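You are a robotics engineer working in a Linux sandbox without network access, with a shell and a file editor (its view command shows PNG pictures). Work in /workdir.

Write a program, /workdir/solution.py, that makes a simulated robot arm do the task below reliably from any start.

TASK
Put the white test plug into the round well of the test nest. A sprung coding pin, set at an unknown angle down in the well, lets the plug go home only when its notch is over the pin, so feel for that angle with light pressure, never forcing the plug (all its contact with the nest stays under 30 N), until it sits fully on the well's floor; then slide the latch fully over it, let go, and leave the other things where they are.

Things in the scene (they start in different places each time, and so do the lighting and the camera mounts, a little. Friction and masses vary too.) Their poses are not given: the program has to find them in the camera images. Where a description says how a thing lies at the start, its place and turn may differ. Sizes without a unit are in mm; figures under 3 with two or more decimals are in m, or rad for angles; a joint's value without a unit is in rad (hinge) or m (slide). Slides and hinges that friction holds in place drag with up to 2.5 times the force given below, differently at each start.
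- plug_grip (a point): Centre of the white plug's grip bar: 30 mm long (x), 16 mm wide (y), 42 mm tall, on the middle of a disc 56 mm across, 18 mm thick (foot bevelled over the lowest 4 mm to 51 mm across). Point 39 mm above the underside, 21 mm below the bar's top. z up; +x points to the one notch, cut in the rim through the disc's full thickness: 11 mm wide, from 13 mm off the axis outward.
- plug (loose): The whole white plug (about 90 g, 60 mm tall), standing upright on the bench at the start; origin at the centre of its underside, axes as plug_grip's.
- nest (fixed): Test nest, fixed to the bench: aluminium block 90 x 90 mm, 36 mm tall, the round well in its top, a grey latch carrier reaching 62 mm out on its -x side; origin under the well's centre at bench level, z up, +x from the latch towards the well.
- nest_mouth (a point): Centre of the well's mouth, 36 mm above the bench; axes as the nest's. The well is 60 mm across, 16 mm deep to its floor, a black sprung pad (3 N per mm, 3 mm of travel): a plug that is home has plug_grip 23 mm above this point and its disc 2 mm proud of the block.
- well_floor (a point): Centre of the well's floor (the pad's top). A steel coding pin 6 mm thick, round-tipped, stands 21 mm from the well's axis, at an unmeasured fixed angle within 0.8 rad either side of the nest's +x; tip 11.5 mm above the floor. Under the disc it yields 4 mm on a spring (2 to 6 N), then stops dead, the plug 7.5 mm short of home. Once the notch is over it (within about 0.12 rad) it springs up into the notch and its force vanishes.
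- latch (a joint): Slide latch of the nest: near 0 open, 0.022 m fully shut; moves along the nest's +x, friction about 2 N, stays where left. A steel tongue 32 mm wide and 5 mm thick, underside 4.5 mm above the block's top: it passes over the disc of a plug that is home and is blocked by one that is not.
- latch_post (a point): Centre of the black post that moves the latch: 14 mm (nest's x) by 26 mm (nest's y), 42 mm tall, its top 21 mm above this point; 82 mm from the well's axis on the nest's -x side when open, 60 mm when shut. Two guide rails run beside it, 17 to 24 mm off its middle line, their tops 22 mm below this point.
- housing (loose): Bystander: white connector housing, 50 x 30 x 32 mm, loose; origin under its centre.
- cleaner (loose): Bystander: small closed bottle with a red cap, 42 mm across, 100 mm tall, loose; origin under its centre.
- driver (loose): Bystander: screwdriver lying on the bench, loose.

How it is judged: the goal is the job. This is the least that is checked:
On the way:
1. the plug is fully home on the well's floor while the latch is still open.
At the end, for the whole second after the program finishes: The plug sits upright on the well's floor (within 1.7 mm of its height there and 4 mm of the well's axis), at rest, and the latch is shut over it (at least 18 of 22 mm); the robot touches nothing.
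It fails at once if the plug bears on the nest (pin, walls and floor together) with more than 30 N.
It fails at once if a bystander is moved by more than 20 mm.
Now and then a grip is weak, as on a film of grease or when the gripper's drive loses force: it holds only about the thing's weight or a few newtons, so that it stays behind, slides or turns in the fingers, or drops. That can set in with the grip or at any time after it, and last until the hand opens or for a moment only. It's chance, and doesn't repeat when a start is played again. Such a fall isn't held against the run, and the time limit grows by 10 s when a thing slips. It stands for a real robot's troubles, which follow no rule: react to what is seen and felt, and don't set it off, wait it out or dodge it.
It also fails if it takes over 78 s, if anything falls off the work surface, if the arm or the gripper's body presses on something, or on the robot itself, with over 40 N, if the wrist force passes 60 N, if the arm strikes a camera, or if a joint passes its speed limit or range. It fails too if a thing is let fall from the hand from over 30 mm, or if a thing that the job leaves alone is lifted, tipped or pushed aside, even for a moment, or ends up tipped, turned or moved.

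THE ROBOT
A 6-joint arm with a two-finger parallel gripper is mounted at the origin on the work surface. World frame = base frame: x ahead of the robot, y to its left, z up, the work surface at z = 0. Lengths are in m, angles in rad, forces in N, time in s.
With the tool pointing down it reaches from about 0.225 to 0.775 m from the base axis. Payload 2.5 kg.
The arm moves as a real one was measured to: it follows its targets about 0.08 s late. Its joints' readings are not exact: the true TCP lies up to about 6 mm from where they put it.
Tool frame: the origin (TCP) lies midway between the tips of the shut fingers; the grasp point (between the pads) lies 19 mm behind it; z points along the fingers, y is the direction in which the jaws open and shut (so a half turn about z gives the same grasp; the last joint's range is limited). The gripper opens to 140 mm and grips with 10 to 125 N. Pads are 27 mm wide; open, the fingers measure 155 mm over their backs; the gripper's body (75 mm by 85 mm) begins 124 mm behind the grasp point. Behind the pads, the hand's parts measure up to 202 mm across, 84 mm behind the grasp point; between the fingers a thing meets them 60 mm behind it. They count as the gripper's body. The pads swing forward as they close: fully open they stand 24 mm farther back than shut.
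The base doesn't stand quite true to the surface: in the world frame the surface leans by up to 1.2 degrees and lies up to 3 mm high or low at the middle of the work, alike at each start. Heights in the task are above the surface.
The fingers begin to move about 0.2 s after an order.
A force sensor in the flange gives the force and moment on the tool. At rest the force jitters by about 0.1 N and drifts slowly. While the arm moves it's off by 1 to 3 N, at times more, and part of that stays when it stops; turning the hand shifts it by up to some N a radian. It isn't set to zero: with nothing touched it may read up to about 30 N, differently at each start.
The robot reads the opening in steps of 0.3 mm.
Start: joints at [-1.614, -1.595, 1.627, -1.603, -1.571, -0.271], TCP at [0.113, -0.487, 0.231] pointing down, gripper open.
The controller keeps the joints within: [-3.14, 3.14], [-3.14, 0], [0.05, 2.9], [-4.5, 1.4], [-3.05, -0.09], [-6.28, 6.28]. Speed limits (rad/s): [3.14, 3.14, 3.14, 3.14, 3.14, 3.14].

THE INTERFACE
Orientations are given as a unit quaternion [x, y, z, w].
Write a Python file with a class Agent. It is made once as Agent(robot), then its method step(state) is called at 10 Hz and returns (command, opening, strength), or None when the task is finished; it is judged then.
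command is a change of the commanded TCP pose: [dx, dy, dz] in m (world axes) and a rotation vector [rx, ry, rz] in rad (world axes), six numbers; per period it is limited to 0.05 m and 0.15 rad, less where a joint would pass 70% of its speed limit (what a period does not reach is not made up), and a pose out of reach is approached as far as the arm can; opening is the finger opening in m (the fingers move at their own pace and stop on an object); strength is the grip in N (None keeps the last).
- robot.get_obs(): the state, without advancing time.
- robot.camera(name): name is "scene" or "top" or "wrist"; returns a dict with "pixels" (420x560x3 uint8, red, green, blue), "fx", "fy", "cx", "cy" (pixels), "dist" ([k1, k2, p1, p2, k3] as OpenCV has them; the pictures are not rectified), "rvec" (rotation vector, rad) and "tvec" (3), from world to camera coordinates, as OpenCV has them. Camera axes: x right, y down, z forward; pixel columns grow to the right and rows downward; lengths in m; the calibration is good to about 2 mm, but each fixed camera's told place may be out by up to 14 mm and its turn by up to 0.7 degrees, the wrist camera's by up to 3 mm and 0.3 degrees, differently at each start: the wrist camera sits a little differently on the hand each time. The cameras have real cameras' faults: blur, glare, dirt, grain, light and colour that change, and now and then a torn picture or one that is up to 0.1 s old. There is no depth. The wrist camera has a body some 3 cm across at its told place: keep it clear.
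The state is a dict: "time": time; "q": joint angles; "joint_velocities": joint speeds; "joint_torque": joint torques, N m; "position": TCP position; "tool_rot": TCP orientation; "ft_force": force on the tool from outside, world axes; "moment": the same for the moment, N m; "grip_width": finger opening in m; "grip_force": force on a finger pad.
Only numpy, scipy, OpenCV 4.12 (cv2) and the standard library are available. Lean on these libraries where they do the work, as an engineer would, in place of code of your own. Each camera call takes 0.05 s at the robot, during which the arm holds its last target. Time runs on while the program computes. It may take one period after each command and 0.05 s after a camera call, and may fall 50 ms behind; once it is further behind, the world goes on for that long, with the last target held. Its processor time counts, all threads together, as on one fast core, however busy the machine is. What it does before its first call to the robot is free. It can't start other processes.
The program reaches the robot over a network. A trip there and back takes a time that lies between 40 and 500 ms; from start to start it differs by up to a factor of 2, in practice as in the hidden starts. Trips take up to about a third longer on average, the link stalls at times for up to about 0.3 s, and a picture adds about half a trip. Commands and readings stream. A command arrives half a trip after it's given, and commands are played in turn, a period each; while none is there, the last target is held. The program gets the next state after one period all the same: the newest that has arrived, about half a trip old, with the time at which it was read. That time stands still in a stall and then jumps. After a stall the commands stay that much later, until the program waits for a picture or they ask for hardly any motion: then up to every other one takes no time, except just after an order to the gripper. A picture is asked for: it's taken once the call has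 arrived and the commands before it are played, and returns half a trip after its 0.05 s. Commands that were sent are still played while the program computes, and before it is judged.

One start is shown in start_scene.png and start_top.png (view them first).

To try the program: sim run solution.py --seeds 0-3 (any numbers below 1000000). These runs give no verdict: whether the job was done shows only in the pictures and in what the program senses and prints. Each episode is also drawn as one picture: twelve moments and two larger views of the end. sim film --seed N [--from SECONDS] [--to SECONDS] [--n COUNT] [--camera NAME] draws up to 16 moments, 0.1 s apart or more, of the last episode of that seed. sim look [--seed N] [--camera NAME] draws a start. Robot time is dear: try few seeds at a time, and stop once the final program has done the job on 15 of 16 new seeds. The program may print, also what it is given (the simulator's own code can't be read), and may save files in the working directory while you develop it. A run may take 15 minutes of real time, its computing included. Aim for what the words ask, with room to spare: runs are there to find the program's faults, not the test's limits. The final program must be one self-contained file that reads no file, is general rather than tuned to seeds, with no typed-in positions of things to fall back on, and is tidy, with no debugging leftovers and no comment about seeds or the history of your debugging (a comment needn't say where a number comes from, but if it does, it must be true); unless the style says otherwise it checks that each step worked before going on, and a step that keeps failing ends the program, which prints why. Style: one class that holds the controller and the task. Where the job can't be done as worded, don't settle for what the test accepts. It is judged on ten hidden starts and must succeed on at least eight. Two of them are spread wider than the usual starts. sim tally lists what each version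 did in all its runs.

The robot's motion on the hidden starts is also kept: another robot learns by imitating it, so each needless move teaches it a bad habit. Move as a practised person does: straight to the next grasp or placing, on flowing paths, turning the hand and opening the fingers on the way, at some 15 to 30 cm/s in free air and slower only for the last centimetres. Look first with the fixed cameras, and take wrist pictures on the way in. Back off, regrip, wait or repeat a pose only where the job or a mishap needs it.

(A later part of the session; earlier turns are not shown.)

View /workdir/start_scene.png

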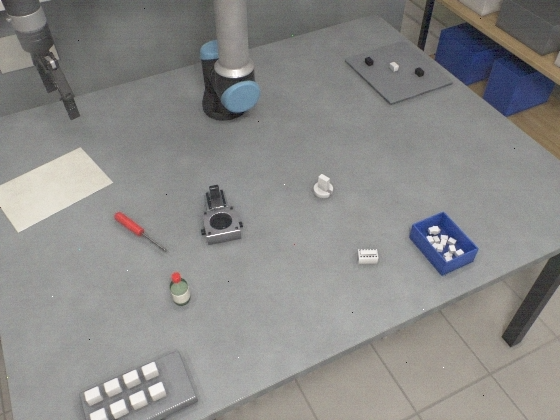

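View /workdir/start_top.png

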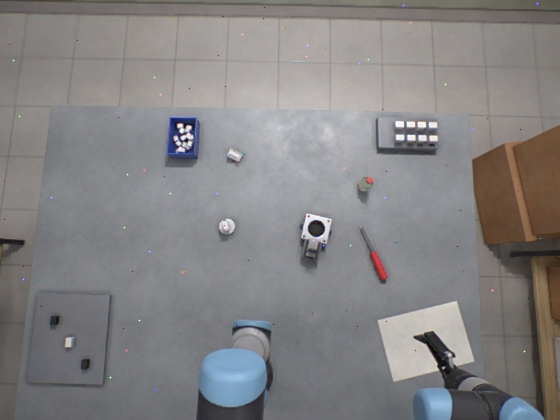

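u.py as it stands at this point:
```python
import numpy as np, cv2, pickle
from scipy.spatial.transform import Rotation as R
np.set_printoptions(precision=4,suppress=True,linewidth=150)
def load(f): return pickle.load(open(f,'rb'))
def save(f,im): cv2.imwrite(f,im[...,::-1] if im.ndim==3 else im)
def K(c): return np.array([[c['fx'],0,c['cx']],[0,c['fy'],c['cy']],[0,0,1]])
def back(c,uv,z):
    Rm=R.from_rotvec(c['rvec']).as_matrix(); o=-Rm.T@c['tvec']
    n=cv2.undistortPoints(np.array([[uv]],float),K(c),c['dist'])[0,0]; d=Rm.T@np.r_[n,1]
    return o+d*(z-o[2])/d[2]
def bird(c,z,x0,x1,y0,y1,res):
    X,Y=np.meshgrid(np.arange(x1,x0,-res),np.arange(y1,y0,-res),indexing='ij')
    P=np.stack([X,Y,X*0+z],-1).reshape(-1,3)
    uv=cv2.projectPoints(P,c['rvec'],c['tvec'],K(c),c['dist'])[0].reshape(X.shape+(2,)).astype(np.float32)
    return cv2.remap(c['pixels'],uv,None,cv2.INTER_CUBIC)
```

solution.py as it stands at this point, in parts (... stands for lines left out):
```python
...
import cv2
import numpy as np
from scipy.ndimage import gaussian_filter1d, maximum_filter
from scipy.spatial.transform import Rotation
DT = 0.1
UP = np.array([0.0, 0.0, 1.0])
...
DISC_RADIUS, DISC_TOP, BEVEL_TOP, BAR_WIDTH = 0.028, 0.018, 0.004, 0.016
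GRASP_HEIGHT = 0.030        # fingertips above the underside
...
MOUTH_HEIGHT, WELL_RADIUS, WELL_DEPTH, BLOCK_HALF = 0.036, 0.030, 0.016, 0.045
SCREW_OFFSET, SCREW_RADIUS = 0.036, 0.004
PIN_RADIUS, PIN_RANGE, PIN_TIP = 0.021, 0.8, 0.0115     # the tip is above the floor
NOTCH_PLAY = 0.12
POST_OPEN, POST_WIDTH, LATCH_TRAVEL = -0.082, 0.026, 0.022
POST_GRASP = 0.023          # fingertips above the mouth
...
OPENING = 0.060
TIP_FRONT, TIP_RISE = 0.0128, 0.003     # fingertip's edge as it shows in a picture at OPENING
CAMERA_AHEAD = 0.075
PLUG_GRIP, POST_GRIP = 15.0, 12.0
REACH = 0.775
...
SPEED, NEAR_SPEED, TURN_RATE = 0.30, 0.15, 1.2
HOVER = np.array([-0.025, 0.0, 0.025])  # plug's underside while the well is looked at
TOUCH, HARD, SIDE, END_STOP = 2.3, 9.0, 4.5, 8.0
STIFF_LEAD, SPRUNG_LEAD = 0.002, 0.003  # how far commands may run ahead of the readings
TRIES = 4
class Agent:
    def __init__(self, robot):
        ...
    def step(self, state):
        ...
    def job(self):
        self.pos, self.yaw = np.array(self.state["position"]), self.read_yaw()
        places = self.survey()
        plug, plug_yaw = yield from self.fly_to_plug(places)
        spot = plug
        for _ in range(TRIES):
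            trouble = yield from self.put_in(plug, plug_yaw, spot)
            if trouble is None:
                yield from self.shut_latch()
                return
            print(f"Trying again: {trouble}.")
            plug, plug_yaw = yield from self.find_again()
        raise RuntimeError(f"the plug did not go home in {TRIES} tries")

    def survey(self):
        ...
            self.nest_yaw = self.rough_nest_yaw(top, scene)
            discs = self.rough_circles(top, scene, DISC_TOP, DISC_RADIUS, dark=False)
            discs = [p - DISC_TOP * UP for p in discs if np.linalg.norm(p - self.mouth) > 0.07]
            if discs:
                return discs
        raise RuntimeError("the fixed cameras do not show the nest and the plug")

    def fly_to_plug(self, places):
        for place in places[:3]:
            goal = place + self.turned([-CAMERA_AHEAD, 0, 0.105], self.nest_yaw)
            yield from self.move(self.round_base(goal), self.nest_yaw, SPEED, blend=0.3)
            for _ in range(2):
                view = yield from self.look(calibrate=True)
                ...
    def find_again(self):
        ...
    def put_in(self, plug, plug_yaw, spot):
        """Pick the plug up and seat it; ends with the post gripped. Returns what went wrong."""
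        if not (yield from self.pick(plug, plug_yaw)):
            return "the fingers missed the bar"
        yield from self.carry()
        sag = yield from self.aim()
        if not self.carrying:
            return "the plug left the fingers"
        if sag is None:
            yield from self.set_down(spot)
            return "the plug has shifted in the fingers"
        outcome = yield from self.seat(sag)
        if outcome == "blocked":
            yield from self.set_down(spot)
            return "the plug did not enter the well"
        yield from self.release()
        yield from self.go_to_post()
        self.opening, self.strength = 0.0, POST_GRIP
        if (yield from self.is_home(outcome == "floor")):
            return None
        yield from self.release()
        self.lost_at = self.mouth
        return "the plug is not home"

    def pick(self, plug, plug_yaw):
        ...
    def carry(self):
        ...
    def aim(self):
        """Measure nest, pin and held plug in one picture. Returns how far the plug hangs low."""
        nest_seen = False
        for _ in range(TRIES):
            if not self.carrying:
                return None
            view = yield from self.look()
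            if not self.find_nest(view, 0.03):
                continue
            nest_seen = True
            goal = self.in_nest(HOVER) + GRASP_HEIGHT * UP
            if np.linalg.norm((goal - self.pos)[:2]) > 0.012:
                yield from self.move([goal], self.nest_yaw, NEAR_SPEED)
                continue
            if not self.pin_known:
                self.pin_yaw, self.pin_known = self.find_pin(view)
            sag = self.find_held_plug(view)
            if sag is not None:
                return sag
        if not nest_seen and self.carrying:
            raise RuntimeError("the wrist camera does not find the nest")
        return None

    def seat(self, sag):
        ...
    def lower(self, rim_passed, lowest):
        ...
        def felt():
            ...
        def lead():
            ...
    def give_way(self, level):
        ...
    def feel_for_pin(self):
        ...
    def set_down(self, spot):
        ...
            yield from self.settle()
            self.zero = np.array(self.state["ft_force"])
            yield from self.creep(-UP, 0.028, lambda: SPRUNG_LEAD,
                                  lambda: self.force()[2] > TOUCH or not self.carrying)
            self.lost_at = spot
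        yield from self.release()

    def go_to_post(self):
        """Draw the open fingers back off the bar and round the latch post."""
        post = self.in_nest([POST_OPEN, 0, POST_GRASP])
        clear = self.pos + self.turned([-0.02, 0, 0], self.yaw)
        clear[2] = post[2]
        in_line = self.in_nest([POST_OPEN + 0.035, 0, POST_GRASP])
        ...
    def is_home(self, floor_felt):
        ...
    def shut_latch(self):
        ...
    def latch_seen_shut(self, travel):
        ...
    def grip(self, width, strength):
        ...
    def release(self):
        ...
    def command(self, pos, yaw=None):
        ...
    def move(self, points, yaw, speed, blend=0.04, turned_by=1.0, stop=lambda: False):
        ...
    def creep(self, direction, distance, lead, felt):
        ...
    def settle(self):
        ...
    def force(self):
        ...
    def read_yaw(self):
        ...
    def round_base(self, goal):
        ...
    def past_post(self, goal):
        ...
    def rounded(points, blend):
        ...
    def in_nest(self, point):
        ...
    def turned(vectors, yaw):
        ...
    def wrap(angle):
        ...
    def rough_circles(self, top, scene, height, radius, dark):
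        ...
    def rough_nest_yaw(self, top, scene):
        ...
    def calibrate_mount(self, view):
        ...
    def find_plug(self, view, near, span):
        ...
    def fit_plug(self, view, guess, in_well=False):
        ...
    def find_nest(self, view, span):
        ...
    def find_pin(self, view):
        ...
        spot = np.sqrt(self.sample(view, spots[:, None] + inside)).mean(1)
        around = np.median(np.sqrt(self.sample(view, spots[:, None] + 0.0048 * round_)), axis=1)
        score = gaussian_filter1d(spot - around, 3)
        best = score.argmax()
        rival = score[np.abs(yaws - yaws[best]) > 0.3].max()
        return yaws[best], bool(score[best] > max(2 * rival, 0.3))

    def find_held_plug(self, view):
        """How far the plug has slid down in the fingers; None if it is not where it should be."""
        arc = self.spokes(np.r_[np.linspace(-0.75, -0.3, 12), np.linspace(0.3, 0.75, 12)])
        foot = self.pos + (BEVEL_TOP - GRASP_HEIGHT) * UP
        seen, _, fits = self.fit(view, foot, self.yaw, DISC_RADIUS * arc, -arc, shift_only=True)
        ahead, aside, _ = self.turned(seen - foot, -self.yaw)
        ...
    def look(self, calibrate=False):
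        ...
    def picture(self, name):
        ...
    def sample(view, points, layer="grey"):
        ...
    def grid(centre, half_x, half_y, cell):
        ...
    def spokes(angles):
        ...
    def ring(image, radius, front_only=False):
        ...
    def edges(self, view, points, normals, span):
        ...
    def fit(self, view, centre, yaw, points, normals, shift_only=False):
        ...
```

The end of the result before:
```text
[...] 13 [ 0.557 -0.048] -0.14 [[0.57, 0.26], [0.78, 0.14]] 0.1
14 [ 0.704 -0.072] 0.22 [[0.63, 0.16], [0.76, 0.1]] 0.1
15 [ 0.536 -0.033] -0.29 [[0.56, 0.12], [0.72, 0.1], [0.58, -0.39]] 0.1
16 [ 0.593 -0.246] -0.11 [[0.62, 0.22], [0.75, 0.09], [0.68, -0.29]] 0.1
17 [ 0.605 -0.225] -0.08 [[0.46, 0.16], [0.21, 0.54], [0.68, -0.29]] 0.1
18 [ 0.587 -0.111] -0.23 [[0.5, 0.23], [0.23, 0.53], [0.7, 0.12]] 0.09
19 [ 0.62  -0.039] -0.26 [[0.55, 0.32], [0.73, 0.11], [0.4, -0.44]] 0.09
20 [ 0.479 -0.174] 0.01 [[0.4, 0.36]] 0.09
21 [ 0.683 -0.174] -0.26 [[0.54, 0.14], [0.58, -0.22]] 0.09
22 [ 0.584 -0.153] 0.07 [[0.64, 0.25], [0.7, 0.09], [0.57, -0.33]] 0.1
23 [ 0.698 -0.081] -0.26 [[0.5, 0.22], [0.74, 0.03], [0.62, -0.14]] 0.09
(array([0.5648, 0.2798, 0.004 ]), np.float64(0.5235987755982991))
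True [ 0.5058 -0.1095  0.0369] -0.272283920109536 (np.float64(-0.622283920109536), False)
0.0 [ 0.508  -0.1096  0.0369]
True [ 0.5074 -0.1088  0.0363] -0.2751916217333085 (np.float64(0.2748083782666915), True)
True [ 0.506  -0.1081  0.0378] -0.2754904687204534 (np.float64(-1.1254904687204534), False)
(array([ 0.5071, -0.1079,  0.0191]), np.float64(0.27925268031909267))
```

```bash
cd /workdir; cat > wrap.txt <<'E'

import pickle, os, inspect, time as _t
np.set_printoptions(precision=4,suppress=True,linewidth=200)
Base=Agent
class Agent(Base):
    def __init__(s,r):
        s.L=[]; s.P=[]; s.tag=''; super().__init__(r)
    def picture(s,n):
        raw=s.robot.camera(n); r=s.robot
        s.P.append(dict(name=n,cam=raw,pos=s.pos.copy(),yaw=s.yaw,mouth=s.mouth,nest_yaw=s.nest_yaw,mount=s.mount.copy(),tag=s.tag,t=s.state['time']))
        s.robot=type('F',(),{'camera':lambda self,n:raw})(); v=Base.picture(s,n); s.robot=r; return v
    def step(s,st):
        c=Base.step(s,st); s.L.append((st,s.pos.copy(),s.yaw,s.tag,s.zero.copy(),s.opening))
        if c is None or len(s.L)%40==0:
            if not hasattr(s,'fn'):
                i=0
                while os.path.exists(f'/workdir/d/r{i}.pkl'): i+=1
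                s.fn=f'/workdir/d/r{i}.pkl'; print('log',i)
            pickle.dump((s.L,s.P),open(s.fn,'wb'))
        return c
def _w(name):
    f=getattr(Base,name)
    if inspect.isgeneratorfunction(f):
        def g(s,*a,**k):
            old=s.tag; s.tag=name; t=s.state['time']; r=yield from f(s,*a,**k); s.tag=old
            x=''
            if name=='seat': x=f"level {1e3*(s.state['position'][2]-s.mouth[2]-GRASP_HEIGHT+WELL_DEPTH):.1f} lag {s.lag:.2f}"
            if name=='aim': x=f"mouth {s.mouth} yaw {s.nest_yaw:.2f} pin {s.pin_yaw and round(s.pin_yaw-s.nest_yaw,2)} {s.pin_known}"
            if name=='fly_to_plug': x=f"mount {s.mount*1e3}"
            if name not in('pick','carry','go_to_post'): print(f"{t:.1f}-{s.state['time']:.1f} {name} {r} {x}")
            return r
    else:
        def g(s,*a,**k):
            m=s.mouth.copy(); r=f(s,*a,**k)
            if name=='find_held_plug': print('   held',r,s.turned(m-s.mouth,-s.yaw)*1e3)
            if name=='find_nest': print('   nest',r,(s.mouth-m)*1e3)
            if name=='fit_plug' and k: print('   home',r and ((r[0]-a[1])*1e3,round(r[1]-s.pin_yaw,2)))
            return r
    setattr(Agent,name,g)
for n in 'fly_to_plug find_again pick carry aim seat give_way feel_for_pin set_down go_to_post is_home shut_latch find_held_plug find_nest fit_plug'.split(): _w(n)
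E
cat > go.sh <<'E'
cat solution.py wrap.txt $2 > dbg.py; sim run dbg.py --seeds $1 | sed 's/(forces smoothed.*limit)//; s/np.float64//g; s/array//g'
E
sh go.sh 0-3
```

```text
seed 0: ran (20.57 s, 0.07 s of it while the program computed)
  peaks : {'wrist_N': 29.19, 'joint_speed': 0.34}
  printed:
    0.0-4.3 fly_to_plug (([0.5667, 0.2812, 0.0031]), (0.5061454830783556)) mount [1.45 1.45 0.  ]
    log 3
       nest True [ 4.0908 -2.0752 -0.2618]
       held 0.0 [-2.1877  0.1361  0.    ]
    9.4-9.6 aim 0.0 mouth [ 0.5099 -0.1086  0.0373] yaw -0.27 pin 0.51 True
    9.6-14.3 seat floor level -3.7 lag 0.30
       nest True [-1.9548  1.4615  0.6125]
       home (([ 0.5032, -0.4687, -3.2427]), (0.01))
    16.4-16.6 is_home True 
    16.6-19.1 shut_latch None 
    Done: the plug is home and the latch is shut.
seed 1: ran (19.08 s, 0.06 s of it while the program computed)
  peaks : {'wrist_N': 23.75, 'joint_speed': 0.4}
  printed:
    0.0-3.7 fly_to_plug (([0.5713, 0.1359, 0.0002]), (-0.8552113334772216)) mount [ 0.9  -1.25  0.  ]
    log 2
       nest True [-1.0542 -4.4823 -1.5589]
       held 0.0 [0.5438 0.1082 0.    ]
    9.2-9.4 aim 0.0 mouth [ 0.6987 -0.0548  0.0346] yaw 0.29 pin -0.31 True
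    9.4-13.4 seat floor level -4.3 lag 0.28
       nest True [-0.1582  1.1178  1.3033]
       home (([ 0.5097, -0.4074, -4.6839]), (0.01))
    15.0-15.2 is_home True 
    15.2-17.7 shut_latch None 
    Done: the plug is home and the latch is shut.
seed 2: ran (31.6 s, 0.07 s of it while the program computed)
  peaks : {'wrist_N': 29.0, 'joint_speed': 0.28}
  printed:
    0.0-3.8 fly_to_plug (([0.4648, 0.1868, 0.0018]), (0.05235987755982974)) mount [1.7 1.5 0. ]
    log 0
       nest True [-0.4551 -5.7026 -1.8079]
       held None [0. 0. 0.]
       nest True [-0.0103 -0.0342 -0.0965]
       held None [0. 0. 0.]
       nest True [-0.0317 -0.0051 -0.2664]
       held None [0. 0. 0.]
       nest True [-0.0072 -0.0076  0.0444]
       held None [0. 0. 0.]
    7.9-9.2 aim None mouth [ 0.4733 -0.23    0.0347] yaw -0.23 pin 0.18 True
    9.2-14.7 set_down None 
    Trying again: the plug has shifted in the fingers.
    14.7-15.9 find_again (([0.4662, 0.1889, 0.0017]), (-0.27925268031909267)) 
       nest True [-0.1246 -0.0186  0.6451]
       held 0.0 [-0.7978  0.0283  0.    ]
    20.4-20.6 aim 0.0 mouth [ 0.474  -0.2302  0.0354] yaw -0.23 pin 0.18 True
    20.6-25.7 seat floor level -4.7 lag 0.40
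       nest True [-0.9518  1.0177  1.2256]
       home (([ 0.6563, -0.1206, -4.5668]), (-0.0))
    27.4-27.6 is_home True 
    27.6-30.2 shut_latch None 
    Done: the plug is home and the latch is shut.
seed 3: ran (19.01 s, 0.06 s of it while the program computed)
  peaks : {'wrist_N': 26.44, 'joint_speed': 0.36}
  printed:
    0.0-3.7 fly_to_plug (([0.3999, 0.2053, 0.0035]), (-0.34906585039886595)) mount [0.05 0.8  0.  ]
    log 1
       nest True [-3.438  -4.7319  0.1876]
       held 0.0 [0.7032 0.3924 0.    ]
    7.8-8.0 aim 0.0 mouth [ 0.4857 -0.1358  0.0379] yaw 0.07 pin -0.6 True
    8.0-12.6 seat floor level -2.2 lag 0.28
       nest True [0.1805 1.2706 1.2641]
       home (([ 0.2215, -0.6043, -5.1128]), (-0.01))
    14.8-14.9 is_home True 
    14.9-17.6 shut_latch None 
    Done: the plug is home and the latch is shut.
seed 0 drawn, picture: /workdir/pics/film_30_0.png
seed 1 drawn, picture: /workdir/pics/film_30_1.png
seed 2 drawn, picture: /workdir/pics/film_30_2.png
seed 3 drawn, picture: /workdir/pics/film_30_3.png
4 run
```

```bash
cd /workdir; cat > an.py <<'E'
from u import *
import sys
def peaks(i):
    L,P=load(f'd/r{i}.pkl'); out={}
    for st,p,y,tag,z,op in L:
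        if tag in('seat','shut_latch','feel_for_pin','give_way') and np.any(z) and (tag!='seat' or p[2]<.075): out[tag]=max(out.get(tag,0),round(float(np.linalg.norm(st['ft_force']-z)),1))
    return out
def trace(i,tags):
    L,P=load(f'd/r{i}.pkl')
    for st,p,y,tag,z,op in L:
        if tag in tags: print(tag,round(st['time'],2),(p*1e3).round(1),((st['position']-p)*1e3).round(1),round(y,2),(st['ft_force']-z).round(1),op,round(st['grip_width'],4),round(st['grip_force'],1))
def sheet(ids,f='a.png',cols=5):
    ims=[]
    for i in ids:
        L,P=load(f'd/r{i}.pkl')
        for p in P:
            if p['name']=='wrist':
                im=cv2.resize(p['cam']['pixels'][60:280,180:400],(380,380),interpolation=cv2.INTER_CUBIC); cv2.putText(im,f"{i} {p['tag']} {p['t']:.1f}",(4,16),0,.55,(255,0,0),2); ims.append(im)
    ims+=[ims[0]*0]*(-len(ims)%cols)
    save(f,np.vstack([np.hstack(ims[i:i+cols]) for i in range(0,len(ims),cols)]))
E
python3 -c "
from an import *
for i in range(4): print(peaks(i))
sheet([0,1,2,3]); trace(3,['seat','shut_latch','release'])" | tr -s ' '
```

View /workdir/a.png

```text
{'seat': 4.4, 'shut_latch': 24.4}
{'seat': 2.8, 'shut_latch': 22.5}
{'seat': 4.0, 'shut_latch': 22.3}
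{'seat': 2.5, 'shut_latch': 27.6}
seat 9.6 [479.9 -98.6 92.6] [-0.1 0.1 -0.1] -0.29 [ 3.4 15. -29.4] 0.0 0.0153 18.4
seat 9.99 [480.8 -98.9 92.5] [-1. 0.3 -0. ] -0.28 [ 3.3 15. -29.5] 0.0 0.0153 18.4
seat 10.09 [483. -99.6 92.5] [-3.2 1.1 0. ] -0.26 [ 3.3 15.1 -29.3] 0.0 0.0153 18.4
seat 10.19 [ 486.7 -100.9 92.2] [-6.7 2.3 0.3] -0.22 [ 3.4 15.6 -29.3] 0.0 0.0153 18.4
seat 10.28 [ 491.8 -102.6 91.4] [-10.8 3.6 1. ] -0.14 [ 3.1 14.8 -29.8] 0.0 0.0153 18.4
seat 10.38 [ 497.4 -104.4 89.7] [-14.5 4.8 2.7] -0.04 [ 2.7 15.4 -29.8] 0.0 0.0153 18.4
seat 10.49 [ 502.6 -106.2 86.7] [-15.4 5.2 5.3] 0.06 [ 2.7 14.3 -29.6] 0.0 0.0153 18.3
seat 10.58 [ 506.7 -107.6 82.4] [-14.9 4.9 8.9] 0.15 [ 2.3 14.5 -28.7] 0.0 0.0153 18.3
seat 10.68 [ 508.9 -108.3 77.5] [-12.1 4. 12.2] 0.21 [ 2.4 13.7 -28.1] 0.0 0.0153 18.3
seat 10.78 [ 509.7 -108.5 73.7] [-7.6 2.5 13.2] 0.24 [ 1.1 12.6 -28.3] 0.0 0.0153 18.3
seat 10.89 [ 509.8 -108.6 71.3] [-3.2 1. 10.5] 0.24 [ 3. 12.3 -29.3] 0.0 0.0153 18.3
seat 10.99 [ 509.9 -108.6 70.4] [-1.2 0.4 7. ] 0.24 [ 2.3 12.7 -29.9] 0.0 0.0153 18.3
seat 11.07 [ 509.9 -108.6 70.3] [-0.5 0.2 4. ] 0.24 [ 1.5 12.6 -30.6] 0.0 0.0153 18.3
seat 11.18 [ 509.9 -108.6 70.3] [-0.2 0.1 1.2] 0.24 [ 1.6 12.6 -30.4] 0.0 0.0153 18.3
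seat 11.29 [ 509.9 -108.6 70.3] [-0.1 0. 0.1] 0.24 [ 1.1 12.2 -30. ] 0.0 0.0153 18.3
seat 11.39 [ 509.9 -108.6 69.6] [-0.1 0. 0.6] 0.24 [0. 0. 0.] 0.0 0.0153 18.3
seat 11.48 [ 509.9 -108.6 69. ] [-0.1 0. 1.3] 0.24 [ 0. 0.2 -0.4] 0.0 0.0153 18.3
seat 11.58 [ 509.9 -108.6 68.3] [-0. -0. 1.9] 0.24 [ 0.2 0.1 -0.2] 0.0 0.0153 18.3
seat 11.68 [ 509.9 -108.6 67.6] [-0.1 0.1 2. ] 0.24 [ 0.5 -0. 0.4] 0.0 0.0153 18.3
seat 11.78 [ 509.9 -108.6 67. ] [-0.1 0. 2. ] 0.24 [ 1.3 -0.2 0.1] 0.0 0.0153 18.3
seat 11.89 [ 509.9 -108.6 66.3] [-0. 0. 2.] 0.24 [ 1.7 -0.4 -0.3] 0.0 0.0153 18.3
seat 11.99 [ 509.9 -108.6 65.6] [-0.1 0. 1.9] 0.24 [ 1.5 0.1 -0.1] 0.0 0.0153 18.3
seat 12.08 [ 509.9 -108.6 64.9] [-0.1 0. 2. ] 0.24 [1.2 0. 0.1] 0.0 0.0153 18.3
seat 12.18 [ 509.9 -108.6 64.3] [-0.1 0. 2. ] 0.24 [ 1.1 0.2 -0.2] 0.0 0.0153 18.3
seat 12.29 [ 509.9 -108.6 63.6] [-0.1 0. 1.9] 0.24 [0.5 0.6 0.1] 0.0 0.0153 18.3
seat 12.38 [ 509.9 -108.6 63. ] [-0.1 0. 2. ] 0.24 [0.3 0.7 0.4] 0.0 0.0153 18.3
seat 12.49 [ 509.9 -108.6 62.3] [-0.1 0. 1.9] 0.24 [1.1 0.7 0.6] 0.0 0.0153 18.3
seat 12.59 [ 509.9 -108.6 61.3] [-0.1 0. 2.2] 0.24 [1. 0.8 0.3] 0.0 0.0153 18.3
seat 12.69 [ 509.9 -108.6 60.3] [-0.1 0. 2.6] 0.24 [0.8 0.3 0.2] 0.0 0.0153 18.3
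seat 12.78 [ 509.9 -108.6 59.3] [-0.1 0. 3. ] 0.24 [1.2 0.8 0.6] 0.0 0.0153 18.3
seat 12.88 [ 509.9 -108.6 58.3] [-0.1 0. 3. ] 0.24 [1. 0.3 0.6] 0.0 0.0153 18.3
seat 12.98 [ 509.9 -108.6 57.3] [-0.1 0. 3. ] 0.24 [ 1.2 -0.4 0.6] 0.0 0.0153 18.3
seat 13.09 [ 509.9 -108.6 56.3] [-0.1 0. 2.9] 0.24 [1.3 0.4 0.5] 0.0 0.0153 18.3
seat 13.18 [ 509.9 -108.6 55.4] [-0.1 0. 3. ] 0.24 [0.8 0.3 0.6] 0.0 0.0153 18.3
seat 13.28 [ 509.9 -108.6 54.4] [-0. 0. 3.] 0.24 [ 0.6 -0.4 -0.4] 0.0 0.0153 18.3
seat 13.38 [ 509.9 -108.6 53.4] [-0.1 0. 2.9] 0.24 [ 0.5 -0. 0.1] 0.0 0.0153 18.3
seat 13.48 [ 509.9 -108.6 52.4] [-0.1 0. 3. ] 0.24 [-0.4 0.7 0.3] 0.0 0.0153 18.3
seat 13.58 [ 509.9 -108.6 51.4] [-0.1 0. 3. ] 0.24 [0.7 0.1 0.4] 0.0 0.0153 18.3
seat 13.68 [ 509.9 -108.6 50.4] [-0.1 -0. 3. ] 0.24 [ 1. -0.1 0.3] 0.0 0.0153 18.3
seat 13.79 [ 509.9 -108.6 49.4] [-0.1 0. 2.9] 0.24 [ 0.8 -0.2 0.3] 0.0 0.0153 18.3
seat 13.88 [ 509.9 -108.6 48.4] [-0.1 0. 3. ] 0.24 [0.6 0.5 0.4] 0.0 0.0153 18.3
seat 13.98 [ 509.9 -108.6 47.4] [-0.1 0. 3. ] 0.24 [0.1 0.5 1.2] 0.0 0.0153 18.3
seat 14.08 [ 509.9 -108.6 46.4] [-0.1 0. 3. ] 0.24 [0.5 0.6 0.8] 0.0 0.0153 18.3
seat 14.19 [ 509.9 -108.6 48.4] [-0. 0. 0.] 0.24 [0.2 0.2 2.5] 0.0 0.0153 18.5
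shut_latch 16.58 [430.9 -86.6 60.3] [ 0. -0. 0.] -0.27 [2.9 2.9 0.7] 0.0 0.06 0.0
shut_latch 16.95 [431.1 -86.6 60.3] [-0.1 0.3 0.1] -0.27 [0. 0. 0.] 0.0 0.0253 14.7
shut_latch 17.03 [432.6 -87.1 60.3] [-1.6 0.7 0.1] -0.27 [-0.1 -0.1 0.1] 0.0 0.0253 14.7
shut_latch 17.14 [435.9 -88. 60.3] [-4.9 1.7 0.1] -0.27 [-0.8 0.4 0.9] 0.0 0.0253 14.8
shut_latch 17.24 [440.5 -89.3 60.3] [-9.3 2.9 0.1] -0.27 [-3.8 1. 3.5] 0.0 0.0253 15.0
shut_latch 17.35 [445.1 -90.6 60.3] [-12.2 3.8 -0. ] -0.27 [-4.3 0.7 2.5] 0.0 0.0253 14.9
shut_latch 17.44 [448.5 -91.5 60.3] [-12.7 3.9 -0. ] -0.27 [-5.5 -0.1 0.8] 0.0 0.0253 14.8
shut_latch 17.54 [450. -91.9 60.3] [-9.8 3. -0.1] -0.27 [-5.2 1. -0.3] 0.0 0.0253 14.7
shut_latch 17.64 [450.1 -92. 60.3] [-5.6 1.8 -0.1] -0.27 [-4.6 0.2 -1.1] 0.0 0.0253 14.6
shut_latch 17.75 [450.8 -92.2 60.3] [-2.8 1. -0.2] -0.27 [-5.6 0.3 -0.6] 0.0 0.0253 14.6
shut_latch 17.84 [451.7 -92.4 60.3] [-2.4 0.8 -0.2] -0.27 [-5. 0.5 -0.1] 0.0 0.0253 14.6
shut_latch 17.93 [452.5 -92.7 60.3] [-2.9 0.9 -0.2] -0.27 [-7.3 0.9 2.1] 0.0 0.0253 14.8
shut_latch 18.04 [452.5 -92.7 60.3] [-2.7 0.9 -0.3] -0.27 [-14.2 2.8 8.9] 0.06 0.0253 15.4
shut_latch 18.14 [452.5 -92.7 60.3] [-2.4 0.8 -0.3] -0.27 [-22. 4.8 14.9] 0.06 0.0253 16.0
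shut_latch 18.24 [452.5 -92.7 60.3] [-2.1 0.7 -0.4] -0.27 [-23.6 4.4 13.6] 0.06 0.0253 16.0
shut_latch 18.34 [452.5 -92.7 60.3] [-2. 0.7 -0.5] -0.27 [-23.5 4.3 13.9] 0.06 0.0253 16.0
shut_latch 18.44 [452.5 -92.7 61. ] [-0.1 0. -0.7] -0.27 [-0.4 -2.2 -1.8] 0.06 0.0414 0.0
shut_latch 18.54 [452.5 -92.7 66.8] [ 0. -0. -6.4] -0.27 [-0.1 -2.2 -1.9] 0.06 0.0598 0.0
shut_latch 18.64 [452.5 -92.7 78.5] [ -0. -0. -18.1] -0.27 [-0.6 -2.1 -2. ] 0.06 0.06 0.0
shut_latch 18.74 [452.5 -92.7 92.1] [ -0.1 0. -30.4] -0.27 [-0.8 -2.3 -3. ] 0.06 0.06 0.0
shut_latch 18.85 [452.5 -92.7 103.8] [ -0.2 0.1 -35.5] -0.27 [-0.2 -2. -4.1] 0.06 0.06 0.0
shut_latch 18.94 [452.5 -92.7 109.6] [ -0.1 0. -31. ] -0.27 [ 0.3 -1.7 -3.6] 0.06 0.06 0.0
shut_latch 19.04 [452.5 -92.7 110.3] [ 0.1 -0.1 -18.5] -0.27 [-0.3 -3.1 -2.5] 0.06 0.06 0.0
```

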